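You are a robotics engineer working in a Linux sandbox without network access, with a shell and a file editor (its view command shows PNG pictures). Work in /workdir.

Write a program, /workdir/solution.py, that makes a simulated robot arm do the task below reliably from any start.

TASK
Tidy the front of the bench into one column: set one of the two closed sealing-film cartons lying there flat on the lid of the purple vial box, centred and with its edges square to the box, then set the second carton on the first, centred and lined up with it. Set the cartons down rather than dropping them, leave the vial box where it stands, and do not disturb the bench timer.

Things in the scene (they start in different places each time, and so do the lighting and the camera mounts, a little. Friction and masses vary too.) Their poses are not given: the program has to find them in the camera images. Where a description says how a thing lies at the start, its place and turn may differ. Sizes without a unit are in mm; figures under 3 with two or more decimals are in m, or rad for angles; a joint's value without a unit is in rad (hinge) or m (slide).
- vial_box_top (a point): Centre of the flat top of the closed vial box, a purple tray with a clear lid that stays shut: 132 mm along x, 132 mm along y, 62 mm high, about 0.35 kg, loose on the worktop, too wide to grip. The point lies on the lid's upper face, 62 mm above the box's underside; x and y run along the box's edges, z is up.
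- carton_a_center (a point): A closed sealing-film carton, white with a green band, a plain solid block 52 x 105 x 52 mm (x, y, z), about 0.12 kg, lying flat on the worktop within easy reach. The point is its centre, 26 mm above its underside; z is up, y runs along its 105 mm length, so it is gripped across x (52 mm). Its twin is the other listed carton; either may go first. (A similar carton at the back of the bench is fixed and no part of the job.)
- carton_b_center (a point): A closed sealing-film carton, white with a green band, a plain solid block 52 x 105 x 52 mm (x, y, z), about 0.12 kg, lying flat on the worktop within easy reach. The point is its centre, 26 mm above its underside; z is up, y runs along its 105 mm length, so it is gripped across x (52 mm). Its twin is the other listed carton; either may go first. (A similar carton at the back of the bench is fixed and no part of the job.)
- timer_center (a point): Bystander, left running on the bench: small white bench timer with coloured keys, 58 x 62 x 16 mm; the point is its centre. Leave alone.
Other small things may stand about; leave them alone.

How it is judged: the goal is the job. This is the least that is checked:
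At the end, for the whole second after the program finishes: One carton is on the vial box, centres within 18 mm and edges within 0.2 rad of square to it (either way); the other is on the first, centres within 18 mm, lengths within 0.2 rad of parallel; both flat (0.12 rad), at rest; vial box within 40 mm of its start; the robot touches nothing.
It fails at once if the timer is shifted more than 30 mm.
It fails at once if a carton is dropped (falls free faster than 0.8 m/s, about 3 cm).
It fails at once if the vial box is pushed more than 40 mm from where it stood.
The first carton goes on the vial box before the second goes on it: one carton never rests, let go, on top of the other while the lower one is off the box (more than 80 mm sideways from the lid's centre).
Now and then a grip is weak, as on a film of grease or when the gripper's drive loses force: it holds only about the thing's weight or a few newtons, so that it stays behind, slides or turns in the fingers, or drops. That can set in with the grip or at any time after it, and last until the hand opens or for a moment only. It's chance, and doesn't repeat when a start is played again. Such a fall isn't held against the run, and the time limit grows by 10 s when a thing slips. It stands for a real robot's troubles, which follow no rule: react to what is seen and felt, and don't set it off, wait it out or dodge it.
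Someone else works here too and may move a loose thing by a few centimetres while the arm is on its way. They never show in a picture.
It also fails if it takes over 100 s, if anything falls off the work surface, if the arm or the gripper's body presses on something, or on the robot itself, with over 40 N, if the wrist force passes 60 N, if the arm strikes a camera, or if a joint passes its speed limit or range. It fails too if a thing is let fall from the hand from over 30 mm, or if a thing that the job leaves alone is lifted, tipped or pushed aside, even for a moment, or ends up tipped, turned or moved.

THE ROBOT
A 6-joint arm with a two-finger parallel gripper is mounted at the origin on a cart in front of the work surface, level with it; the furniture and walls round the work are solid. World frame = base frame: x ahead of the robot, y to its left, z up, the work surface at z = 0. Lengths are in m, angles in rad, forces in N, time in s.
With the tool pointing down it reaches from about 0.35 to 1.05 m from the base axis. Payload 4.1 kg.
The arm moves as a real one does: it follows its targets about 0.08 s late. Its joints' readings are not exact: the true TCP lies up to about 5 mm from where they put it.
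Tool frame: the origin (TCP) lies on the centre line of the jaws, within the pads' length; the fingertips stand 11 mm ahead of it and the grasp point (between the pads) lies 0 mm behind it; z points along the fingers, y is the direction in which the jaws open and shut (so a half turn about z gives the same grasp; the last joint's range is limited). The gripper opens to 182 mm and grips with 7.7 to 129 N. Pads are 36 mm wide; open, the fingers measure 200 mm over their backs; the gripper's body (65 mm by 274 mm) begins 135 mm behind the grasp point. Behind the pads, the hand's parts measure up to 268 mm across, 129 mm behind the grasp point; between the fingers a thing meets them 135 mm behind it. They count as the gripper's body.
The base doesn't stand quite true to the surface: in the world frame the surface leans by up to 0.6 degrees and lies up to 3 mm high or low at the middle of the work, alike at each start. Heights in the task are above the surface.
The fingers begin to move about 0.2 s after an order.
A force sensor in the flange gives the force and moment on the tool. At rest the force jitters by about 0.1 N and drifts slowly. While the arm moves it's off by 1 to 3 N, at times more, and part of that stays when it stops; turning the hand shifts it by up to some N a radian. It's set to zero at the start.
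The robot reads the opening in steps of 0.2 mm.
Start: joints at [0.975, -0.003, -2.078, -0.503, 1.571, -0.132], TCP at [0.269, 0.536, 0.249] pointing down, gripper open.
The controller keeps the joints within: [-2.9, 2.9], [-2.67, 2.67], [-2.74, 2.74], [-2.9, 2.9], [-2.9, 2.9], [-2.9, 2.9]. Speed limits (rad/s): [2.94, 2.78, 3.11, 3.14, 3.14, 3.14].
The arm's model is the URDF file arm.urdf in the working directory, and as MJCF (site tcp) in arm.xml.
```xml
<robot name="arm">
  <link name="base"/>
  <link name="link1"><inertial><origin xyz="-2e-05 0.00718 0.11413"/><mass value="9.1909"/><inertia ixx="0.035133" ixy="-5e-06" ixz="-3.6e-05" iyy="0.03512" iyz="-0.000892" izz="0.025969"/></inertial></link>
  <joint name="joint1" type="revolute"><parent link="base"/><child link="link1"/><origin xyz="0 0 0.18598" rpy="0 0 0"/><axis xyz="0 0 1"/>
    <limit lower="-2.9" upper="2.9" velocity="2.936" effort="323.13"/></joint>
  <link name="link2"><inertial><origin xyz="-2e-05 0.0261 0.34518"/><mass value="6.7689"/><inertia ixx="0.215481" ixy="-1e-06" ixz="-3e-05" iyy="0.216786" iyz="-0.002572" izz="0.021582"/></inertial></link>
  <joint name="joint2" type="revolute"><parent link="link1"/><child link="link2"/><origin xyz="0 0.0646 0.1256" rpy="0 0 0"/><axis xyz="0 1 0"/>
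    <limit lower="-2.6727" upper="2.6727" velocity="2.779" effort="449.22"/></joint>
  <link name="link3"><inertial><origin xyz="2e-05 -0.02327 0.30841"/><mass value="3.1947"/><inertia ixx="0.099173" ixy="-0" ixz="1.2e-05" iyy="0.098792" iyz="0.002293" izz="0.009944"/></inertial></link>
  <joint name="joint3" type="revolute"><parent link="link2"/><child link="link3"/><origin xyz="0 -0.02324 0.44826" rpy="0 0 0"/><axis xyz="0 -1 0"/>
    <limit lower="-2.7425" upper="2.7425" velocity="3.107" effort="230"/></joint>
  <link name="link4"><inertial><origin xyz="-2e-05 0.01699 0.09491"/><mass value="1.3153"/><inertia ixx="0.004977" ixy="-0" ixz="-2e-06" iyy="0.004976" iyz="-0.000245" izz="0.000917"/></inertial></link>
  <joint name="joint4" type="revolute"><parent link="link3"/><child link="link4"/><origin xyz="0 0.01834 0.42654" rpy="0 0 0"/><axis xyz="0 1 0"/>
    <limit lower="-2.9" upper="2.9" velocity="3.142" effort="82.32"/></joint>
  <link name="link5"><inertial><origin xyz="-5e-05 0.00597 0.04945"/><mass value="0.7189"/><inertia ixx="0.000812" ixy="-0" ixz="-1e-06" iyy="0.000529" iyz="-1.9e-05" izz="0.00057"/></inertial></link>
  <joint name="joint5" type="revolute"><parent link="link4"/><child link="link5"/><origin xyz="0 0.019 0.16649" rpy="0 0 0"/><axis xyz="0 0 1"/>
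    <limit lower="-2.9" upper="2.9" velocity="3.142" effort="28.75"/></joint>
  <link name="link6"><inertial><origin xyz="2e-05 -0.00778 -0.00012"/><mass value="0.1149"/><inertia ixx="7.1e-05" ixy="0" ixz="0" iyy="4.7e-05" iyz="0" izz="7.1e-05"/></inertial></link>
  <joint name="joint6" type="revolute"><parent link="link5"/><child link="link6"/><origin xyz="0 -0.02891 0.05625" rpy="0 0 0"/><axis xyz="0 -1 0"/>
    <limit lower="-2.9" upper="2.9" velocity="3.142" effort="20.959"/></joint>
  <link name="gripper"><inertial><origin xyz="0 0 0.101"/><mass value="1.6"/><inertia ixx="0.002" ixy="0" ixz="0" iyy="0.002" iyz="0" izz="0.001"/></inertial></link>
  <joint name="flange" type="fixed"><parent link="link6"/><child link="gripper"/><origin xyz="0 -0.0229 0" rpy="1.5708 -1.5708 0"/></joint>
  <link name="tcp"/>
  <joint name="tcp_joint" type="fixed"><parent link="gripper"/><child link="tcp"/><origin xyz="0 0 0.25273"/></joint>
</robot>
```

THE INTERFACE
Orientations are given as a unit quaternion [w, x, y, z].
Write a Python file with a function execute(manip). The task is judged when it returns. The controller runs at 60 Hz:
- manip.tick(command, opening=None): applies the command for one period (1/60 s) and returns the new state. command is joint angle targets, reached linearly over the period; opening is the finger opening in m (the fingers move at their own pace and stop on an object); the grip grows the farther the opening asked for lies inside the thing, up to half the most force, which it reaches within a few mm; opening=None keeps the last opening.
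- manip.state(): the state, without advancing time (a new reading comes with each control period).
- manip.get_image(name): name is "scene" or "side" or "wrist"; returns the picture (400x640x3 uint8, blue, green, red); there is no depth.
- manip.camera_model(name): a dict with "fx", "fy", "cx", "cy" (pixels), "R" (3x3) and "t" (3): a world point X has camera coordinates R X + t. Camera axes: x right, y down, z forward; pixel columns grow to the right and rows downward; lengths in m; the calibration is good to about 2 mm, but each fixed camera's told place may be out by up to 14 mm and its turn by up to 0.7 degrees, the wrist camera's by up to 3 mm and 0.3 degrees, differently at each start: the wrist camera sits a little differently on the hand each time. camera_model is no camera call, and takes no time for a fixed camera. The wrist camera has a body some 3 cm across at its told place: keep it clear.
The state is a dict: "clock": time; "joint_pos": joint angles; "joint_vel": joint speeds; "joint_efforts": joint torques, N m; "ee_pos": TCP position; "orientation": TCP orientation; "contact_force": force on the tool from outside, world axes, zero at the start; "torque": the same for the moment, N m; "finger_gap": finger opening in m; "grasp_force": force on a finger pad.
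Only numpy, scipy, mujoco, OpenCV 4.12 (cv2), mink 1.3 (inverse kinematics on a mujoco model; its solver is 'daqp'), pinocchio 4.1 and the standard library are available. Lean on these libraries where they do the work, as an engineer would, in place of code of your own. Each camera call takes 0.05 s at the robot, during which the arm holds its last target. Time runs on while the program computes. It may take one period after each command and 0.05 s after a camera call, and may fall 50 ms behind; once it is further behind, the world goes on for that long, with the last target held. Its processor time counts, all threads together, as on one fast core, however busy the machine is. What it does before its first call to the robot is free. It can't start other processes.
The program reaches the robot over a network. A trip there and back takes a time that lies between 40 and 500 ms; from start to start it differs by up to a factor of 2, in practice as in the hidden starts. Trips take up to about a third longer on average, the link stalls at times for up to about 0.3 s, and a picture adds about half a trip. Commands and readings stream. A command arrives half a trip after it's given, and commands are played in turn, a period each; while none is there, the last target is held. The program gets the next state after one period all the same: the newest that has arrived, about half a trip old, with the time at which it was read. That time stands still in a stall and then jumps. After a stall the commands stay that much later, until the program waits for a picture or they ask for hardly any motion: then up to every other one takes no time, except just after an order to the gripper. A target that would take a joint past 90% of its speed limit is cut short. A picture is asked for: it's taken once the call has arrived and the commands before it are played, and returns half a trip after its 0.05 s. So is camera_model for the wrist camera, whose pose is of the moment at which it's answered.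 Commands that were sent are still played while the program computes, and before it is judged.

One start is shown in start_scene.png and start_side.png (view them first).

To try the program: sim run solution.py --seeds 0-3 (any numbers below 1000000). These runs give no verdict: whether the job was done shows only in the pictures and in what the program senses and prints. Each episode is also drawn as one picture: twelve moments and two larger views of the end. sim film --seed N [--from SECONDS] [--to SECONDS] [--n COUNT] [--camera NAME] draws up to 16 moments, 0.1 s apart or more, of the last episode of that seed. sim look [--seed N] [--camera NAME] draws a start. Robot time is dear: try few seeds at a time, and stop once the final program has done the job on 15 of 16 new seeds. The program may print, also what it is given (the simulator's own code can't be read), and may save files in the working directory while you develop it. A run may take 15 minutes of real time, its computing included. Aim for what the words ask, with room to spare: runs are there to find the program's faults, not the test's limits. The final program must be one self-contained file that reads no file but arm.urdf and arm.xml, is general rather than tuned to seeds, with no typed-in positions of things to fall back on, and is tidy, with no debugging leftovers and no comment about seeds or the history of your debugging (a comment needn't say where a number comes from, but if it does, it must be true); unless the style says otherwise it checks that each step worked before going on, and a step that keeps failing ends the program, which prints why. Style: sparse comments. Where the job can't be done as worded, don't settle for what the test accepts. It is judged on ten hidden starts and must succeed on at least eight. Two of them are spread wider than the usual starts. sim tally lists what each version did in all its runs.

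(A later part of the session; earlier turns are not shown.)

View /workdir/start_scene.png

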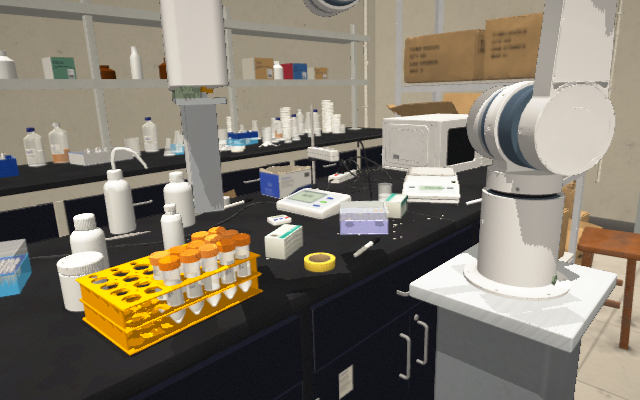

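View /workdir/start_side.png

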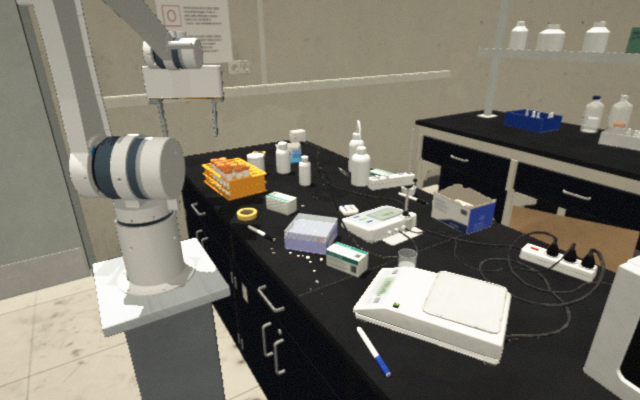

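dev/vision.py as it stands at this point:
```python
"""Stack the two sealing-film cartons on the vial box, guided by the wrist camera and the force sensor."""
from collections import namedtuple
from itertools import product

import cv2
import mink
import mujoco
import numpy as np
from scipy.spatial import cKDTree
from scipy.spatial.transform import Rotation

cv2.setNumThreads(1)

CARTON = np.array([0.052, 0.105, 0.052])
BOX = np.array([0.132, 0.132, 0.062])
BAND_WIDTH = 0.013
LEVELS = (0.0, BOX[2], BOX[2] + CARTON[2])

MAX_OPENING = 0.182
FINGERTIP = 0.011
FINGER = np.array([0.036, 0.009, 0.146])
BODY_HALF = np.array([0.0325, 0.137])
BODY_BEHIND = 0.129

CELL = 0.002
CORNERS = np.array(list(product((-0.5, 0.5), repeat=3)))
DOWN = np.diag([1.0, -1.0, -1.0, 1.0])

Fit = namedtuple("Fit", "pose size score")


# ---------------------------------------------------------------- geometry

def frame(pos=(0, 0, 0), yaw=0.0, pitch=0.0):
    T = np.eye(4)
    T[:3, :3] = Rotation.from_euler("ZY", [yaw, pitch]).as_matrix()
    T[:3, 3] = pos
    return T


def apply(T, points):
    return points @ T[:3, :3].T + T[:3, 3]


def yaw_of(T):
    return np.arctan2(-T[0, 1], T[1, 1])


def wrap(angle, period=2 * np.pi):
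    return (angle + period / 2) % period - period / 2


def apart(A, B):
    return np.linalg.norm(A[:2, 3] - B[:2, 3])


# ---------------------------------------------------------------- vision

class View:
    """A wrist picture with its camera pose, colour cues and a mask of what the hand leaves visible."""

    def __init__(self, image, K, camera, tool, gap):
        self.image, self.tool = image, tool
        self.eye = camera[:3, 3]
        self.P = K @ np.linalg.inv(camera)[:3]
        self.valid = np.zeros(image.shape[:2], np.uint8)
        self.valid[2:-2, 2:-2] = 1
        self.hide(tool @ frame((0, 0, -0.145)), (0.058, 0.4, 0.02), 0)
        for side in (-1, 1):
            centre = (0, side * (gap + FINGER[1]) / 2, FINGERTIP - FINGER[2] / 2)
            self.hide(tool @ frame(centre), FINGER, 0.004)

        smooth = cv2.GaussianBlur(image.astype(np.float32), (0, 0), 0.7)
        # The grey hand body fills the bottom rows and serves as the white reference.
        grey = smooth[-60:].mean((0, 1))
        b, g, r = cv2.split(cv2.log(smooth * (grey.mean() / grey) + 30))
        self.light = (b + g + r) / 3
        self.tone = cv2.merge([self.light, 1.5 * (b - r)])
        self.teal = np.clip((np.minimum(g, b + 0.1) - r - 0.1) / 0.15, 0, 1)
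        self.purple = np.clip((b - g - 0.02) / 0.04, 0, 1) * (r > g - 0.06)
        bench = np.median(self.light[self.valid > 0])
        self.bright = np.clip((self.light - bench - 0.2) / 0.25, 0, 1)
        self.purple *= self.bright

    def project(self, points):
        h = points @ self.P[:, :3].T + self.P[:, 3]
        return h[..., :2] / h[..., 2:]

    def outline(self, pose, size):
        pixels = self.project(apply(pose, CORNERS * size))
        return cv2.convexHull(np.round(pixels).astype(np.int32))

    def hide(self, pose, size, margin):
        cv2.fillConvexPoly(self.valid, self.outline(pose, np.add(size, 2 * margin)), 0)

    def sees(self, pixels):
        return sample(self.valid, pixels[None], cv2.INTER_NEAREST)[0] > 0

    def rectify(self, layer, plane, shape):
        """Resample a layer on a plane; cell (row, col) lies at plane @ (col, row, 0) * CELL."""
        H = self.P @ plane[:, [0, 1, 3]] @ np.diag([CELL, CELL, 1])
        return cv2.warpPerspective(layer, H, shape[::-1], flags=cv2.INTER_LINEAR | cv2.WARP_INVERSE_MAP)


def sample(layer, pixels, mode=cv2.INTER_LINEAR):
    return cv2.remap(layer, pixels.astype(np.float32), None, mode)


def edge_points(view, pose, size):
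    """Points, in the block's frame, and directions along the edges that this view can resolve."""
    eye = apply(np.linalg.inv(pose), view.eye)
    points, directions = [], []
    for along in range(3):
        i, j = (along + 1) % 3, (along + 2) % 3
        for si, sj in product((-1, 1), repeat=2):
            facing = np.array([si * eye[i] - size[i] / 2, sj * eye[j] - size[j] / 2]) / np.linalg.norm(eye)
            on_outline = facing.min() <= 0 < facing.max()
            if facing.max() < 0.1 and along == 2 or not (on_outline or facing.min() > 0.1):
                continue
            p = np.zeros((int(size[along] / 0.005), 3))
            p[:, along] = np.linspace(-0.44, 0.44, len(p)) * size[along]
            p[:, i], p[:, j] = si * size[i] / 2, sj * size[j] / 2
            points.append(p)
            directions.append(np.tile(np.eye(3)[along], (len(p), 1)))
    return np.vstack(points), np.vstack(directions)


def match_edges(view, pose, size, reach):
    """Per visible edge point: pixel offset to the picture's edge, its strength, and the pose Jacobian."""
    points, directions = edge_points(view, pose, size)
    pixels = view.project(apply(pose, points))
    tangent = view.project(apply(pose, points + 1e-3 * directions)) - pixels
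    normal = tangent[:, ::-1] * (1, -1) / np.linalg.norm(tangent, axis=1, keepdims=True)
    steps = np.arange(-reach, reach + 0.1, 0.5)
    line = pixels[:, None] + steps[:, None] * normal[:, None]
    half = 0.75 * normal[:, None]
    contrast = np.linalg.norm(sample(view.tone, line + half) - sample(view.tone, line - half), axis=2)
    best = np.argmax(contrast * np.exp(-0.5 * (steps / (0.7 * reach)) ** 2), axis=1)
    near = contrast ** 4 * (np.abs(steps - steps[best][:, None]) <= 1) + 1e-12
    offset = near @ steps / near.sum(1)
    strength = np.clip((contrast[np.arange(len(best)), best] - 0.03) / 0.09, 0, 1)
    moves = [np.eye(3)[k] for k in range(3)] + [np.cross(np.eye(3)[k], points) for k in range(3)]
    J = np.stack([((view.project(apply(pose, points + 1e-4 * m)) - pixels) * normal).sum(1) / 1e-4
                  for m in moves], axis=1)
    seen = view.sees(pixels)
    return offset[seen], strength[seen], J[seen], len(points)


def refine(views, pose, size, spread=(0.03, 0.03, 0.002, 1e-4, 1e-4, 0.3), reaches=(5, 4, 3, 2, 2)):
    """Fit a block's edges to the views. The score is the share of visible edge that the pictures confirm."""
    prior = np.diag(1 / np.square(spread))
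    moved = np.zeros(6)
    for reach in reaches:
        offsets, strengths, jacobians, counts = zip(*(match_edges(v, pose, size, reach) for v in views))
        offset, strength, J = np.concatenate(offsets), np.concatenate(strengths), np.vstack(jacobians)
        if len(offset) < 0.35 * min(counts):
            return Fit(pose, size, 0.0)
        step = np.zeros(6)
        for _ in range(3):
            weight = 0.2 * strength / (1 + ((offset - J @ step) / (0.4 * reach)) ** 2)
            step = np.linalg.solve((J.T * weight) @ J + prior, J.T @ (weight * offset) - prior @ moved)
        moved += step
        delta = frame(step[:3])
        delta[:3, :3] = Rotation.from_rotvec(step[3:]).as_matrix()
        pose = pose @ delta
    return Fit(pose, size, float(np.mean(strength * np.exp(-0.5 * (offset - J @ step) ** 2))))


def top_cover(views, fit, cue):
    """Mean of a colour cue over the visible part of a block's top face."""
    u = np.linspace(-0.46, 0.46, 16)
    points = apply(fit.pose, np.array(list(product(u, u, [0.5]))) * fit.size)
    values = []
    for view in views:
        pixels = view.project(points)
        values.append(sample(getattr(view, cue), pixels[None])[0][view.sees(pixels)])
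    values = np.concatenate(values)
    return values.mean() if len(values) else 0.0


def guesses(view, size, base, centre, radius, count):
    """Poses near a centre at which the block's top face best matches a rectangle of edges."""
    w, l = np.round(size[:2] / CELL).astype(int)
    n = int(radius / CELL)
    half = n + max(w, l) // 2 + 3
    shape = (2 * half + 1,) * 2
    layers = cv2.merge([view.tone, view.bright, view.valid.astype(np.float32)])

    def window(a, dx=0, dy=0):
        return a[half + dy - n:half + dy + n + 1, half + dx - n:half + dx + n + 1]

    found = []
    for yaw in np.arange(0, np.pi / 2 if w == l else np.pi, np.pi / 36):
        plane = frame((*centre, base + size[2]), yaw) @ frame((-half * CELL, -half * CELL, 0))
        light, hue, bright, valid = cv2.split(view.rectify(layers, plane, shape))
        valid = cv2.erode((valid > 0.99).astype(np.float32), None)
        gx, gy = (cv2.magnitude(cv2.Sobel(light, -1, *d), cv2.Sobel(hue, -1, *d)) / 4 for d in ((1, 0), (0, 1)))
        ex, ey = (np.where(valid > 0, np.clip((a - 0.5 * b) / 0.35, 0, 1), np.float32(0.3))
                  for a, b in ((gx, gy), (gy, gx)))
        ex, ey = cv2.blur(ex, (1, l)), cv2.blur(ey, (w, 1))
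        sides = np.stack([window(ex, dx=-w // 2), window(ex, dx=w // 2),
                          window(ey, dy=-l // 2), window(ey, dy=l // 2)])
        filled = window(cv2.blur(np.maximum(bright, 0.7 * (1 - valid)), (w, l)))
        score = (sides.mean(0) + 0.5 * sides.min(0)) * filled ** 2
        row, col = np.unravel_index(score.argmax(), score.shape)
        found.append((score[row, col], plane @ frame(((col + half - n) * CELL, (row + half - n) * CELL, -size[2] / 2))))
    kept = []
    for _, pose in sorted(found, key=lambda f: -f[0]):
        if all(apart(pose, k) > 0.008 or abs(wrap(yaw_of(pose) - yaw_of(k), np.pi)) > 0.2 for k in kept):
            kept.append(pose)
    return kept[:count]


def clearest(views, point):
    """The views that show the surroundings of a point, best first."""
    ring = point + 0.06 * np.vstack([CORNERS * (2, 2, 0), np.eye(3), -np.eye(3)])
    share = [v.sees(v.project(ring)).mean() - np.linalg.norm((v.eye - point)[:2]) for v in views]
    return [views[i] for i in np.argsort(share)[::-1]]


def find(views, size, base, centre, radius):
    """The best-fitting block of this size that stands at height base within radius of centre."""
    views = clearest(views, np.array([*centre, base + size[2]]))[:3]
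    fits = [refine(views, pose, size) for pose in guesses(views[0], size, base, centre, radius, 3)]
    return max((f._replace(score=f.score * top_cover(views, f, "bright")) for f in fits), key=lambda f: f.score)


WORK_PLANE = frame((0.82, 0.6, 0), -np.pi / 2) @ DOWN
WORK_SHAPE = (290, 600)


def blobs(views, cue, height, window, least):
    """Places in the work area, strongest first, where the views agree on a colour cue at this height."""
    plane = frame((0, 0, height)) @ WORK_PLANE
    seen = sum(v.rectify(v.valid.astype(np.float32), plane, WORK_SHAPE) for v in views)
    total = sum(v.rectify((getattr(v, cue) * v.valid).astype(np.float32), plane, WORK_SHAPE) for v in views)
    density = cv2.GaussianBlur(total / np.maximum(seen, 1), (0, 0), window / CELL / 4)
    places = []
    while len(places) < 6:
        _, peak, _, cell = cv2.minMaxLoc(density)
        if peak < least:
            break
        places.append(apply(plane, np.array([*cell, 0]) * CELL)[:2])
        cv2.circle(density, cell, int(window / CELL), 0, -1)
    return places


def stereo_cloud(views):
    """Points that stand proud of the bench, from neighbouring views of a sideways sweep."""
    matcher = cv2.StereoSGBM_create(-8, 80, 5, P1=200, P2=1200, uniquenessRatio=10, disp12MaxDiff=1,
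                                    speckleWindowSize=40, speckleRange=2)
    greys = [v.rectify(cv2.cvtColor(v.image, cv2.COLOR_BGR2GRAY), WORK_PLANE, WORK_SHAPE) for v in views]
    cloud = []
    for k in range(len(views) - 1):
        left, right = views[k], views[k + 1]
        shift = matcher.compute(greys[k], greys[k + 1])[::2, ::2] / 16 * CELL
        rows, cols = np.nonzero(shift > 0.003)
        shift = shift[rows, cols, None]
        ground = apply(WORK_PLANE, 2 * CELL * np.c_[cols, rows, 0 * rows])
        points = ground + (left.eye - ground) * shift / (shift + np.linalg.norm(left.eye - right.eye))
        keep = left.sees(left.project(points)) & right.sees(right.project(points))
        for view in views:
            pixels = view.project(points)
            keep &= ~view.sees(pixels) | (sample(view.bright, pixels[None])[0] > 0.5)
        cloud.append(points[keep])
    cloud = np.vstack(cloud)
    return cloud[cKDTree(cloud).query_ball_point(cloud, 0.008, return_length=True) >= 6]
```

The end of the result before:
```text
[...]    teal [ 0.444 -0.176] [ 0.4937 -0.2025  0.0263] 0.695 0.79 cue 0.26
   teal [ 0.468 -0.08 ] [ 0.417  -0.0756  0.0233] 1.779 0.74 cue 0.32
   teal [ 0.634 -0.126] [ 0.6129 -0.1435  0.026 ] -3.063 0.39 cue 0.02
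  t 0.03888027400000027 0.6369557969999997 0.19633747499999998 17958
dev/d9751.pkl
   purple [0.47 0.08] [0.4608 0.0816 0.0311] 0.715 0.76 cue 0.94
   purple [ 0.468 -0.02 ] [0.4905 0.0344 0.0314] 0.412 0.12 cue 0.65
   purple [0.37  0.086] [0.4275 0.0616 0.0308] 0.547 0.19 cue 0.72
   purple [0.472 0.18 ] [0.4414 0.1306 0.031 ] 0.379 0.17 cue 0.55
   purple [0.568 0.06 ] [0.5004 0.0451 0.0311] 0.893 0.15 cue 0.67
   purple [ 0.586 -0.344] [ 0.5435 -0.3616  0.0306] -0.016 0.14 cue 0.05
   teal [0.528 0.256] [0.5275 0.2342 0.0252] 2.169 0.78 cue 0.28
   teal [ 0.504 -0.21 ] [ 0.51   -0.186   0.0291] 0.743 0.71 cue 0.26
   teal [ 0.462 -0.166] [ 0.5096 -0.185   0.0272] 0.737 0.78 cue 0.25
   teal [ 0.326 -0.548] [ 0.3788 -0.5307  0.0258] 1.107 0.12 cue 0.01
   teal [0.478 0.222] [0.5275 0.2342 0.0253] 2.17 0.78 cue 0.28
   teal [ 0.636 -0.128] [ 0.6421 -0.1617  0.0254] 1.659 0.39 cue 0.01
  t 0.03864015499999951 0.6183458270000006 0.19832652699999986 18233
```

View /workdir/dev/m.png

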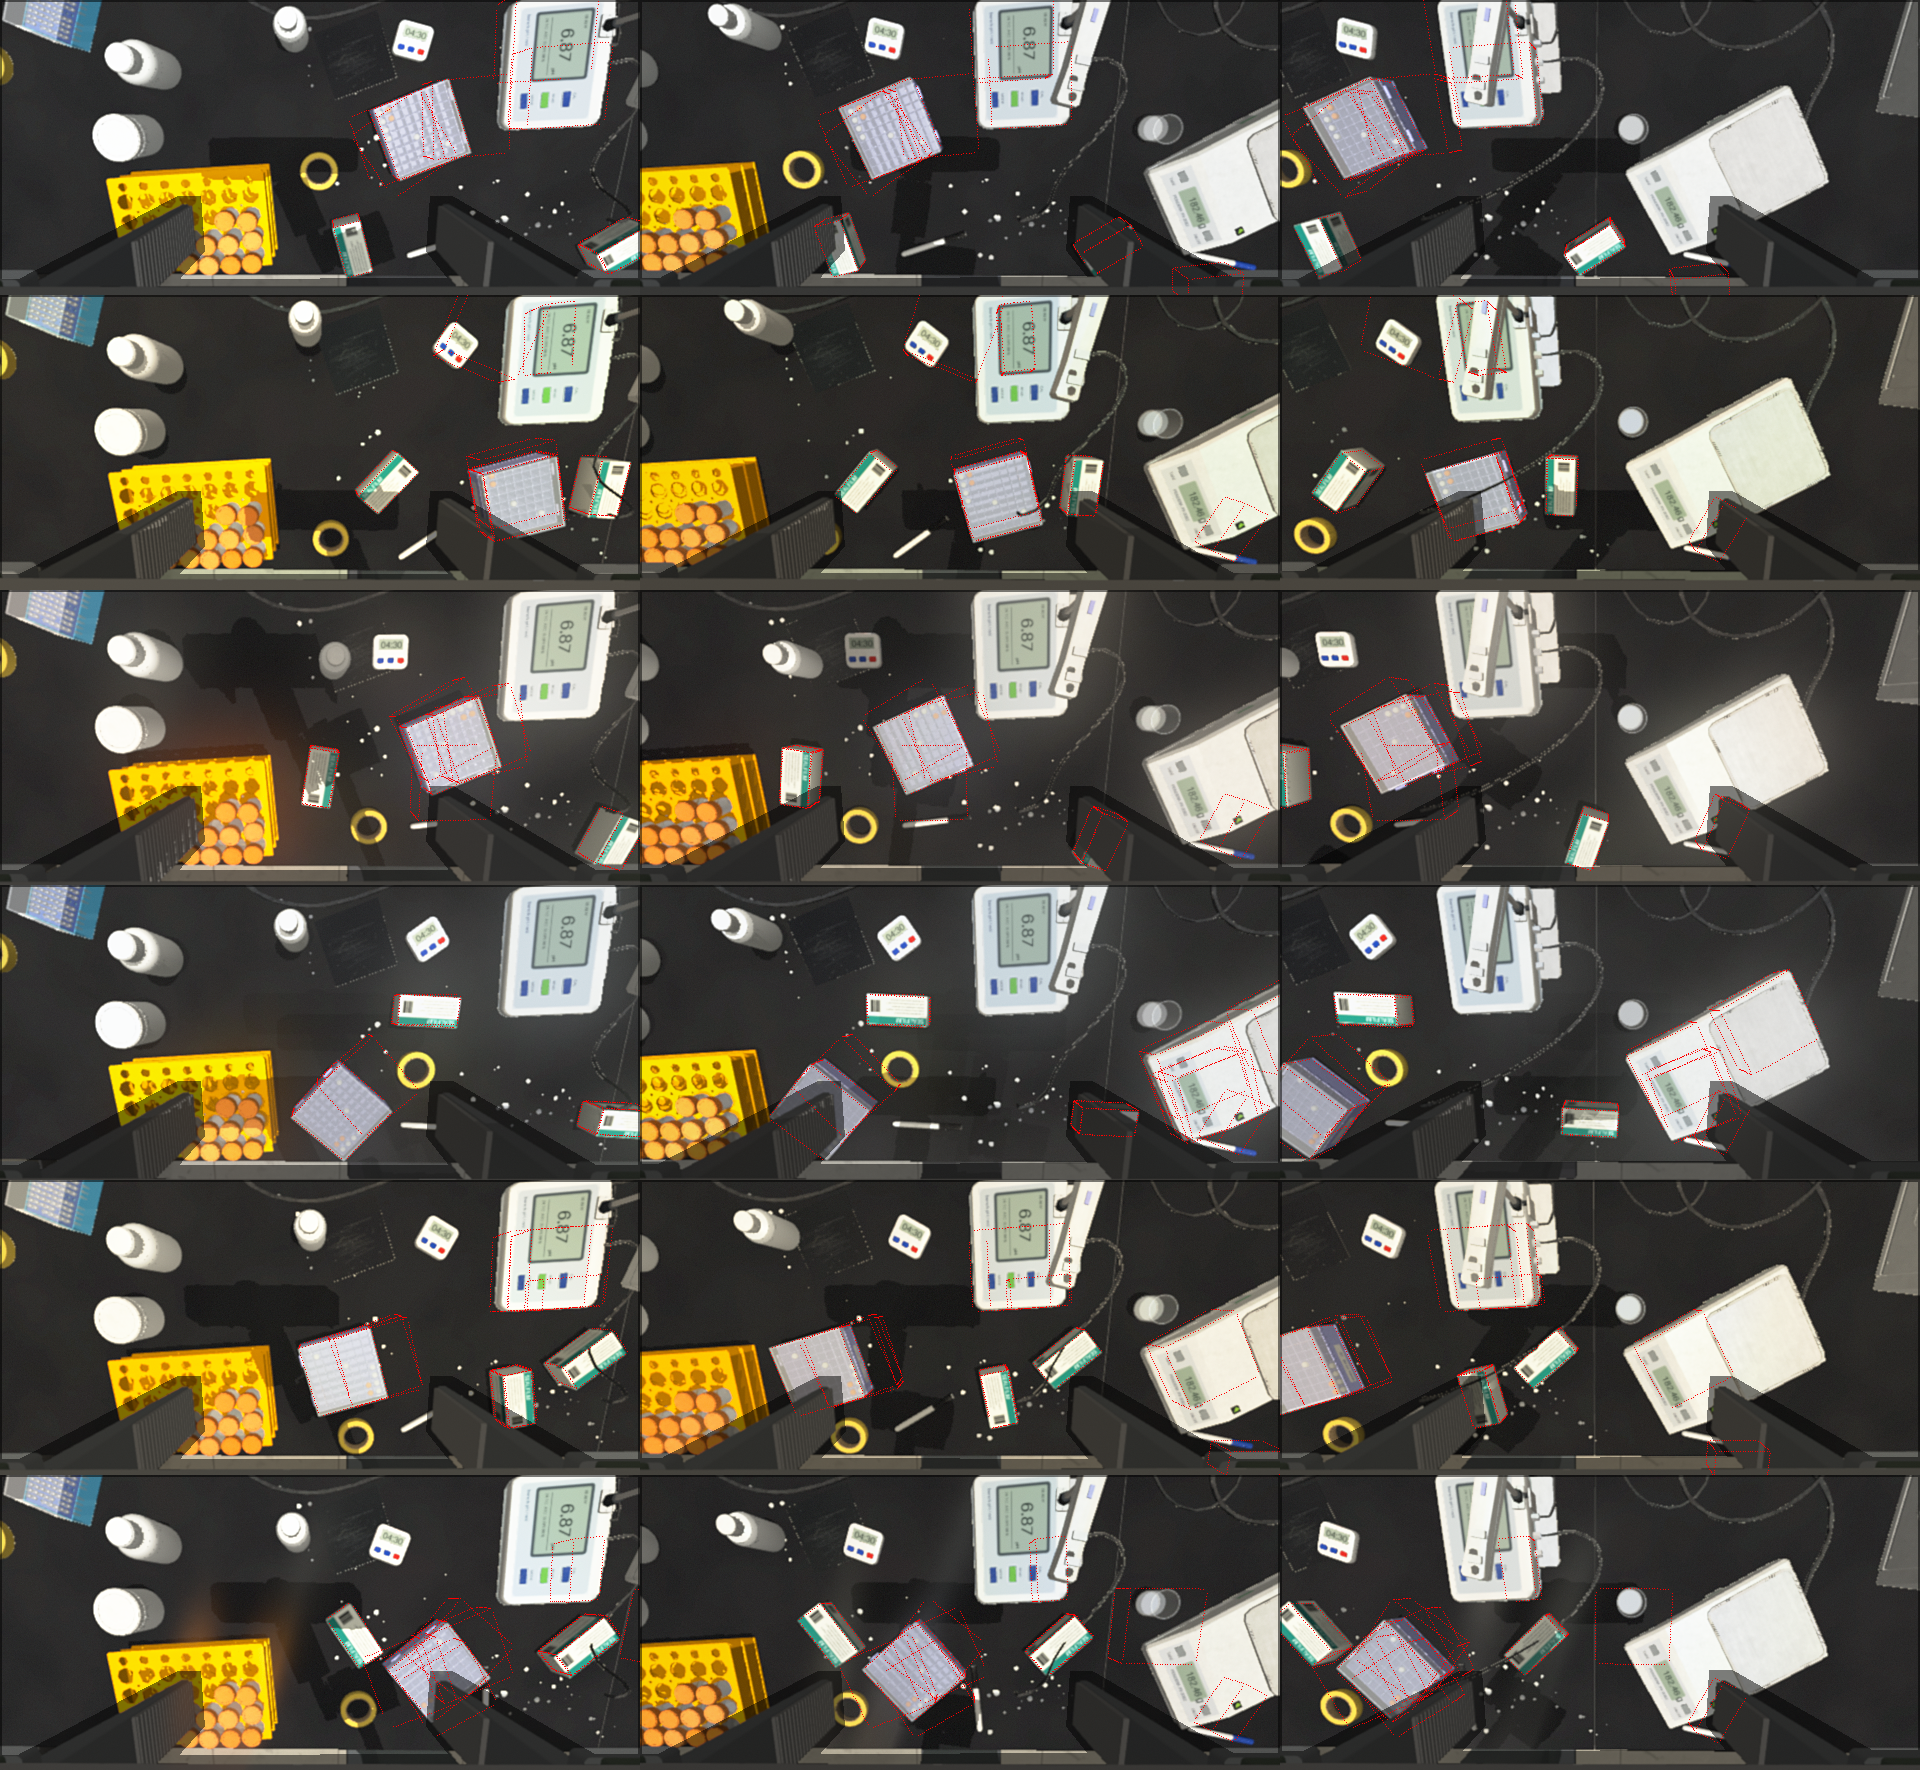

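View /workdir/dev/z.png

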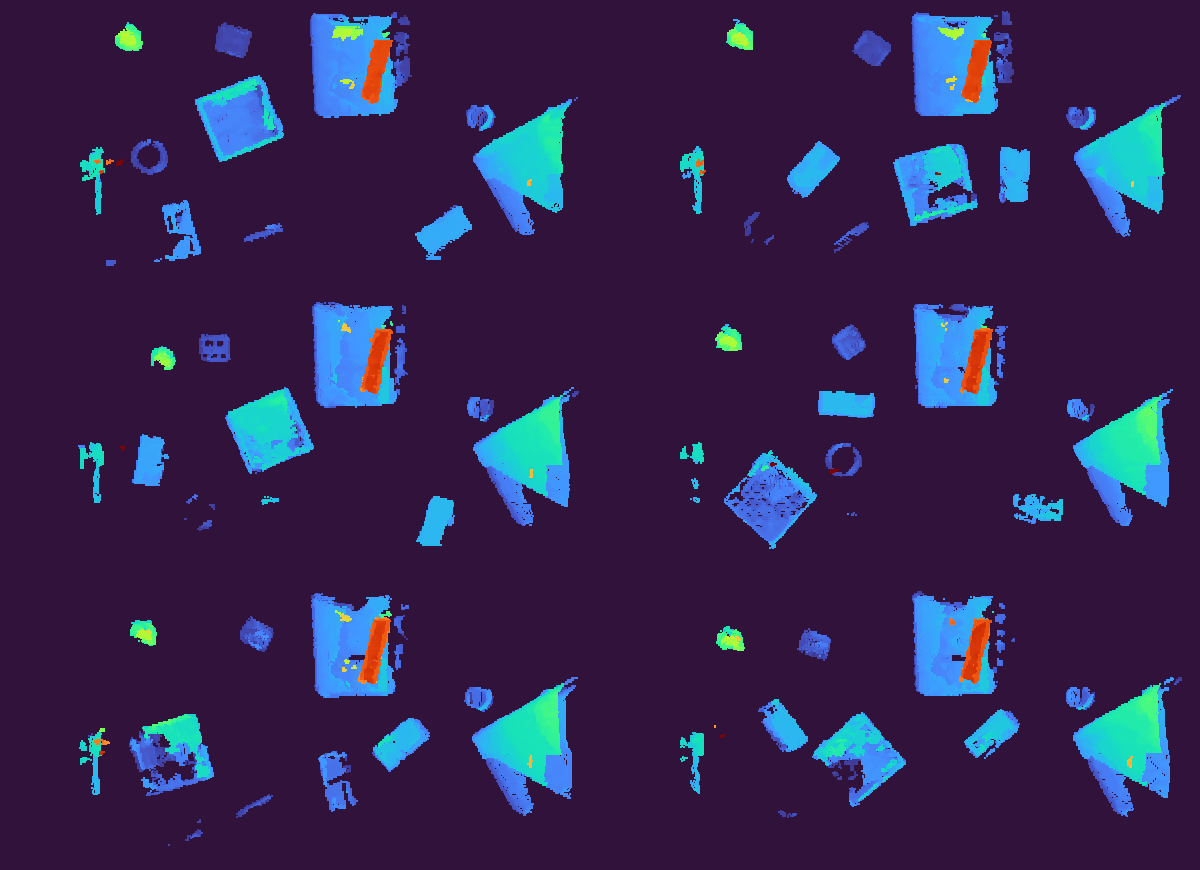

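```bash
cd /workdir; python3 - <<'E'
s=open('dev/vision.py').read()
s=s.replace('''        # The grey hand body fills the bottom rows and serves as the white reference.
        grey = smooth[-60:].mean((0, 1))
''','''        # Most of the picture is black worktop, which serves as the colour reference.
        grey = np.median(smooth[::4, ::4][self.valid[::4, ::4] > 0], axis=0)
''')
s=s.replace("- r - 0.1) / 0.15","- r - 0.15) / 0.15")
s=s.replace('''        bench = np.median(self.light[self.valid > 0])
        self.bright = np.clip((self.light - bench - 0.2) / 0.25, 0, 1)''','''        self.bright = np.clip((self.light - float(np.log(grey.mean() + 30)) - 0.2) / 0.25, 0, 1)''')
open('dev/vision.py','w').write(s)
E
OMP_NUM_THREADS=1 python3 dev/t1.py | awk '/dev/ || $(NF-2)>0.45'
cat > dev/arm.py <<'E'


# ---------------------------------------------------------------- arm

class Retry(Exception):
    """A step went wrong in a way that another try may put right."""


class Abort(Exception):
    """The job cannot be finished."""


def path(start, goal, fractions):
    """Tool poses on the straight line between two poses, bent round the space too close to the base."""
    turn = Rotation.from_matrix(start[:3, :3].T @ goal[:3, :3]).as_rotvec()
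    least = min(MIN_RADIUS, np.hypot(*start[:2, 3]), np.hypot(*goal[:2, 3]))
    for s in fractions:
        T = start.copy()
        T[:3, :3] = start[:3, :3] @ Rotation.from_rotvec(s * turn).as_matrix()
        T[:3, 3] += s * (goal[:3, 3] - start[:3, 3])
        T[:2, 3] *= max(1.0, least / np.hypot(*T[:2, 3]))
        yield T


def pose_from(state):
    T = frame(state["ee_pos"])
    T[:3, :3] = Rotation.from_quat(np.roll(state["orientation"], -1)).as_matrix()
    return T


class Arm:
    def __init__(self, manip):
        model = mujoco.MjModel.from_xml_path("arm.xml")
        self.kinematics = mink.Configuration(model)
        self.task = mink.FrameTask("tcp", "site", position_cost=1.0, orientation_cost=0.3)
        self.limits = [mink.ConfigurationLimit(model, min_distance_from_limits=0.02)]
        self.manip = manip
        self.state = manip.state()
        self.kinematics.update(np.array(self.state["joint_pos"]))
        self.target = pose_from(self.state)
        self.opening = MAX_OPENING

        camera = manip.camera_model("wrist")
        self.K = np.array([[camera["fx"], 0, camera["cx"]], [0, camera["fy"], camera["cy"]], [0, 0, 1]])
        extrinsic = frame(camera["t"])
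        extrinsic[:3, :3] = camera["R"]
        self.mount = np.linalg.inv(extrinsic @ self.target)

    @property
    def force(self):
        return np.array(self.state["contact_force"])

    def tick(self):
        self.state = self.manip.tick(self.kinematics.q, self.opening)

    def wait(self, seconds):
        for _ in range(round(seconds * RATE)):
            self.tick()

    def step_to(self, T):
        self.task.set_target(mink.SE3.from_matrix(T))
        for _ in range(2):
            velocity = mink.solve_ik(self.kinematics, [self.task], 1.0, "daqp", damping=1e-6, limits=self.limits)
            self.kinematics.integrate_inplace(velocity, 1.0)
        if np.linalg.norm(self.task.compute_error(self.kinematics)[:3]) > 0.01:
            raise Abort(f"the arm cannot reach {np.round(T[:3, 3], 3)}")
        self.target = T
        self.tick()

    def move(self, goal, speed=0.35, watch=None):
        """Go smoothly to a pose at a peak speed; watch is called each period and may raise."""
        distance = np.linalg.norm(goal[:3, 3] - self.target[:3, 3])
        angle = Rotation.from_matrix(self.target[:3, :3].T @ goal[:3, :3]).magnitude()
        duration = max(1.875 * distance / speed, np.sqrt(5.8 * distance / ACCELERATION),
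                       1.875 * angle / TURN_RATE, np.sqrt(angle), 0.1)
        u = np.linspace(0, 1, int(duration * RATE) + 2)[1:]
        for T in path(self.target, goal, u ** 3 * (10 - 15 * u + 6 * u ** 2)):
            self.step_to(T)
            if watch:
                watch()

    def move_to_height(self, z, **options):
        self.move(at_height(self.target, z), **options)

    def settle(self):
        for _ in range(RATE):
            self.tick()
            if np.abs(self.state["joint_pos"] - self.kinematics.q).max() < 0.003 \
                    and np.abs(self.state["joint_vel"]).max() < 0.015:
                return

    def open_to(self, opening):
        self.opening = opening
        for _ in range(3 * RATE):
            self.tick()
            if abs(self.state["finger_gap"] - opening) < 0.003:
                return
        raise Retry("the fingers did not reach their opening")

    def look(self):
        self.settle()
        image = self.manip.get_image("wrist")
        self.tick()
        tool = pose_from(self.state)
        return View(image, self.K, tool @ self.mount, tool, self.state["finger_gap"])
E
python3 - <<'E'
s=open('/workdir/dev/vision.py').read()
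s=s.replace("CELL = 0.002\n","""RATE = 60
ACCELERATION = 1.5
TURN_RATE = 1.6
MIN_RADIUS = 0.39

CELL = 0.002
""")
s=s.replace('''def apply(T''','''def at_height(T, z):
    T = T.copy()
    T[2, 3] = z
    return T


def apply(T''')
open('/workdir/dev/vision.py','w').write(s)
E
cat > dev/exp.py <<'E'

import pickle
def execute(manip):
    np.set_printoptions(precision=4,suppress=True)
    a=Arm(manip);V=[]
    a.move_to_height(.40,speed=.6)
    for y in (.3,.15,0,-.15,-.3):
        a.move(frame((.5,y,.43))@DOWN,speed=.6);V.append(a.look())
    box=max((find(V,BOX,0,p,.04) for p in blobs(V,'purple',.062,.1,.15)[:3]),key=lambda f:f.score)
    c=max((find(V,CARTON,0,p,.05) for p in blobs(V,'teal',.052,.06,.05)[:3]),key=lambda f:f.score)
    def tool(P,z,per=np.pi):
        b=np.arctan2(P[1,3],P[0,3]);return frame((*P[:2,3],z),b+wrap(yaw_of(P)+np.pi/2-b,per))@DOWN
    a.move(tool(c.pose,.26));a.opening=.088;print(a.state['clock'])
    for z in(.2,.09):
        a.move(tool(c.pose,z));V.append(a.look());c=find(V[-1:],CARTON,0,c.pose[:2,3],.05);print(a.state['clock'],c.pose[:3,3],yaw_of(c.pose),c.score)
    a.move(tool(c.pose,.09));a.move_to_height(.034,speed=.1);a.settle()
    for o in(.056,.053,.052,.0515,.051,.0505,.05,.049,.048,.046,.051):
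        a.opening=o;a.wait(.9 if o==.056 else .55);print(o,a.state['finger_gap'],a.state['grasp_force'],a.force)
    V.append(a.look())
    a.move_to_height(.126,speed=.2);V.append(a.look());print(a.force)
    a.move(tool(box.pose,.126,np.pi/2));V.append(a.look());print(a.force)
    box=find(V[-1:],BOX,0,box.pose[:2,3],.04);print(box.score)
    a.move(tool(box.pose,.108,np.pi/2));a.settle();f0=a.force;hit=0
    for i in range(200):
        if not hit:a.step_to(at_height(a.target,a.target[2,3]-.006/60))
        else:a.tick();hit+=1
        if i%4==0 or hit and hit%2:print(round(a.target[2,3],4),round(a.state['ee_pos'][2],4),a.force-f0,round(a.state['grasp_force'],1))
        if not hit and a.force[2]-f0[2]>3:hit=1;zc=a.state['ee_pos'][2]
        if hit>24:break
    a.move_to_height(zc);a.open_to(.085);a.move_to_height(.26);V.append(a.look())
    pickle.dump([v.__dict__ for v in V],open('dev/exp.pk','wb'))
    cv2.imwrite('dev/m.png',np.vstack([np.hstack([v.image for v in V[i:i+3]]) for i in(5,8)]))
E
cat dev/vision.py dev/arm.py dev/exp.py > dev/e1.py; sim run dev/e1.py --seeds 16
```

View /workdir/dev/m.png

```text
dev/d2186.pkl
   purple [0.588 0.108] [0.581  0.1202 0.0351] 0.382 0.77 cue 0.85
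   teal [ 0.338 -0.298] [ 0.3583 -0.2896  0.0271] 0.585 0.86 cue 0.23
   teal [0.368 0.258] [0.3593 0.235  0.0254] 1.828 0.86 cue 0.25
   teal [0.31  0.242] [0.3593 0.235  0.0254] 1.827 0.86 cue 0.25
   teal [ 0.372 -0.348] [ 0.3583 -0.2896  0.027 ] 0.577 0.86 cue 0.23
   teal [ 0.368 -0.246] [ 0.3582 -0.2896  0.0268] 0.575 0.79 cue 0.23
  t 0.042643086 0.486275956 0.19212893400000008 21718
dev/d5543.pkl
   purple [ 0.462 -0.072] [ 0.4497 -0.0726  0.0333] 0.263 0.7 cue 0.85
   teal [0.498 0.182] [0.4774 0.1741 0.0276] 0.846 0.78 cue 0.25
   teal [ 0.486 -0.214] [ 0.4699 -0.2314  0.0279] 1.495 0.81 cue 0.24
   teal [ 0.426 -0.212] [ 0.4703 -0.2308  0.0295] 1.522 0.76 cue 0.24
   teal [0.452 0.222] [0.4778 0.1744 0.0283] 0.863 0.76 cue 0.25
   teal [ 0.636 -0.13 ] [ 0.6431 -0.1635  0.0261] 1.637 0.49 cue 0.0
  t 0.0379916950000001 0.556535094 0.18721858199999986 21432
dev/d6685.pkl
   purple [0.536 0.042] [0.5367 0.0598 0.031 ] 0.423 0.57 cue 0.72
   teal [ 0.364 -0.262] [ 0.3523 -0.2779  0.0272] 1.256 0.81 cue 0.25
   teal [0.46  0.282] [0.4788 0.2981 0.0249] 1.425 0.65 cue 0.27
   teal [0.52  0.274] [0.4787 0.2981 0.0272] 1.425 0.79 cue 0.26
   teal [ 0.308 -0.24 ] [ 0.3525 -0.2777  0.0275] 1.25 0.8 cue 0.25
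  t 0.026939150000000023 0.4643752079999999 0.17389262699999986 19274
dev/d8858.pkl
   purple [0.414 0.252] [0.4037 0.2583 0.033 ] 0.845 0.8 cue 0.93
   teal [ 0.36  -0.298] [ 0.3825 -0.2831  0.027 ] -0.057 0.72 cue 0.21
   teal [0.572 0.118] [0.5895 0.1077 0.0275] -0.049 0.84 cue 0.27
   teal [ 0.364 -0.238] [ 0.382  -0.283   0.0262] 3.09 0.72 cue 0.22
   teal [0.57  0.058] [0.592  0.1066 0.0254] -0.015 0.6 cue 0.24
  t 0.028044861000000143 0.4996596019999999 0.17283706600000004 16772
dev/d8988.pkl
   purple [0.476 0.256] [0.472  0.2543 0.032 ] 0.28 0.78 cue 0.77
   teal [ 0.484 -0.222] [ 0.4938 -0.2023  0.0262] 0.688 0.79 cue 0.24
   teal [ 0.41  -0.096] [ 0.4188 -0.0768  0.0261] 1.784 0.71 cue 0.31
   teal [ 0.444 -0.176] [ 0.4937 -0.2025  0.0263] 0.694 0.79 cue 0.25
   teal [ 0.468 -0.08 ] [ 0.417  -0.0756  0.0233] 1.779 0.74 cue 0.3
   teal [ 0.504 -0.164] [ 0.4937 -0.2025  0.0263] 0.694 0.79 cue 0.25
dev/d9751.pkl
   purple [0.47 0.08] [0.4608 0.0816 0.0311] 0.715 0.76 cue 0.91
   teal [0.528 0.256] [0.5275 0.2342 0.0253] 2.169 0.78 cue 0.26
   teal [ 0.482 -0.186] [ 0.5095 -0.1852  0.0271] 0.742 0.78 cue 0.23
   teal [ 0.524 -0.23 ] [ 0.5095 -0.185   0.0271] 0.736 0.78 cue 0.23
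   teal [0.478 0.222] [0.5274 0.2342 0.0253] 2.172 0.78 cue 0.26
  t 0.02928640099999935 0.523676461 0.17837373900000042 18245
seed 16: stopped at 32.44 s: the program stopped with an error, or used up its computing time (32.44 s, 0.3 s of it while the program computed)
  peaks (forces smoothed over 0.04 s; joint_speed as a share of its limit): {'wrist_N': 14.33, 'joint_speed': 0.43}; upsets: ['carton_a was moved 20 mm at 10.7 s']
  printed:
    Traceback (most recent call last):
      File "/workdir/dev/e1.py", line 413, in execute
        pickle.dump([v.__dict__ for v in V],open('dev/exp.pk','wb'))
        ~~~~~~~~~~~^^^^^^^^^^^^^^^^^^^^^^^^^^^^^^^^^^^^^^^^^^^^^^^^^
    OSError: [Errno 27] File too large
    10.8917
    12.35 [0.6147 0.101  0.0265] 3.091526679738386 0.8289057
    13.875 [0.6139 0.1014 0.0269] 3.080198015619403 0.7414586
    0.056 0.055931999999999996 0.0 [ 1.6506  0.0558 -0.4128]
    0.053 0.053087999999999996 0.36477165296673775 [ 0.7942 -0.1102  0.1258]
    0.052 0.05214 4.991102144122124 [1.223  0.2823 0.5726]
    0.0515 0.051903 19.527275562286377 [ 2.2769  0.4106 -0.0878]
    0.051 0.051903 35.871559381484985 [ 1.843   0.1236 -0.3582]
    0.0505 0.051666 52.98118472099304 [ 2.0857 -0.2759 -0.3414]
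    0.05 0.051666 64.39664070610888 [ 1.9556  0.2592 -0.1662]
    0.049 0.051666 64.39687274512835 [1.9015 0.3016 0.1976]
    0.048 0.051666 64.39717798784841 [ 1.5654 -0.0362  0.1432]
    0.046 0.051666 64.39678613562137 [ 1.5376  0.1324 -0.0823]
    0.051 0.051903 35.83934962749481 [0.6957 0.1115 1.2321]
    [ 2.0603 -0.0685 -0.7385]
    [-1.6645 -0.3182 -1.2847]
    0.7787589
    0.1079 0.1075 [ 0.1181 -0.3105  0.3529] 35.8
    0.1075 0.1075 [-0.1138 -0.0661  0.0978] 35.8
    0.1071 0.1075 [-0.0998 -0.1662  0.6872] 35.8
    0.1067 0.1075 [-0.6852 -0.5627  1.0407] 35.8
    0.1063 0.1073 [-0.6269 -0.1183  0.7427] 35.8
    0.1059 0.1071 [-0.9886 -0.6496  0.9115] 35.8
    0.1055 0.1066 [-0.6452 -0.359   0.7044] 35.8
    0.1051 0.1063 [-0.2271 -0.2406  0.2063] 35.8
    0.1047 0.1061 [-0.2381 -0.4516  0.8229] 35.8
    0.1043 0.1057 [-0.4372 -0.2072  0.546 ] 35.8
    0.1039 0.1055 [-0.611  -0.2786  0.0048] 35.8
    0.1035 0.1053 [-0.5852 -0.2034  0.6976] 35.8
    0.1031 0.105 [-0.2587 -0.1575  0.7079] 35.8
    0.1027 0.1048 [-0.0349 -0.7404  0.8937] 35.8
    0.1023 0.1046 [-0.2171 -0.8725  0.593 ] 35.8
    0.1019 0.1044 [-0.426  -0.8306  0.1536] 35.8
    0.1015 0.1042 [-0.2069 -0.4857  0.2915] 35.8
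    0.1011 0.1039 [-0.2629 -0.2499 -0.1234] 35.8
    0.1007 0.1037 [-0.4874 -0.8138  0.177 ] 35.8
    0.1003 0.1035 [-1.0685 -0.2103  0.6247] 35.8
    0.0999 0.1032 [ 0.1447 -0.0802  0.9575] 35.8
    0.0995 0.1024 [-0.0312 -0.7447  0.1458] 35.8
    0.0991 0.1018 [-0.9207 -0.1298  0.9981] 35.8
    0.0987 0.1006 [-1.2381 -0.4808  0.3439] 35.8
    0.0983 0.1 [-0.7964 -0.2333 -0.0212] 35.8
    0.0979 0.0995 [-0.1599 -0.1697  0.7273] 35.8
    0.0975 0.0991 [-0.0373 -0.0303  0.778 ] 35.8
    0.0971 0.0987 [-0.0445  0.0096  0.2534] 35.8
    0.0967 0.0982 [-0.5069 -0.2638  0.1887] 35.8
    0.0963 0.0978 [-0.2931 -0.5763  0.1007] 35.8
    0.0959 0.0975 [-0.283  -0.5317  0.4649] 35.8
    0.0955 0.0971 [-0.6725 -0.2549  0.2698] 35.8
    0.0951 0.0965 [-0.4276 -0.0061  0.5623] 35.8
    0.0947 0.0961 [-0.2296 -0.1211  1.3364] 35.8
    0.0943 0.0957 [-0.5305 -0.4184  0.2477] 35.8
    0.0939 0.0954 [-0.7272 -0.0704  0.2921] 35.8
    0.0935 0.095 [-0.8441 -0.6524  0.7199] 35.8
    0.0931 0.0945 [-0.8951 -0.338   0.9084] 35.8
    0.0927 0.0943 [-0.63   -0.4306  0.3984] 35.8
    0.0924 0.0939 [-1.807  -1.066   4.3096] 35.8
    0.0924 0.0939 [-1.8364 -1.444   4.6616] 35.8
    0.0924 0.0938 [-2.0667 -0.5664  5.4474] 35.8
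    0.0924 0.0938 [-2.1364 -1.3193  6.4421] 35.8
    0.0924 0.0937 [-1.7865 -1.1965  7.1465] 35.8
    0.0924 0.0937 [-2.5603 -2.0128  9.2178] 35.7
    0.0924 0.0936 [-2.7507 -2.1676  9.9232] 35.7
    0.0924 0.0936 [-3.2938 -2.4286 10.7296] 35.7
    0.0924 0.0936 [-3.0235 -2.207  11.904 ] 35.7
    0.0924 0.0936 [-3.1705 -2.4245 12.1036] 35.7
    0.0924 0.0936 [-3.8132 -2.6103 13.4712] 35.7
    0.0924 0.0935 [-4.3789 -2.263  16.1984] 35.6
    0.0924 0.0935 [-4.2168 -2.4838 16.2858] 35.6
    0.0924 0.0935 [-4.5815 -2.4392 16.1452] 35.6
    0.0924 0.0935 [-4.2879 -2.5528 15.7855] 35.6
    0.0924 0.0935 [-4.31   -2.8704 15.6703] 35.7
    0.0924 0.0935 [-4.2936 -2.8553 16.0539] 35.6
    0.0924 0.0935 [-4.2936 -2.8553 16.0539] 35.6
seed 16 drawn, picture: /workdir/pics/film_12_16.png
1 run
```

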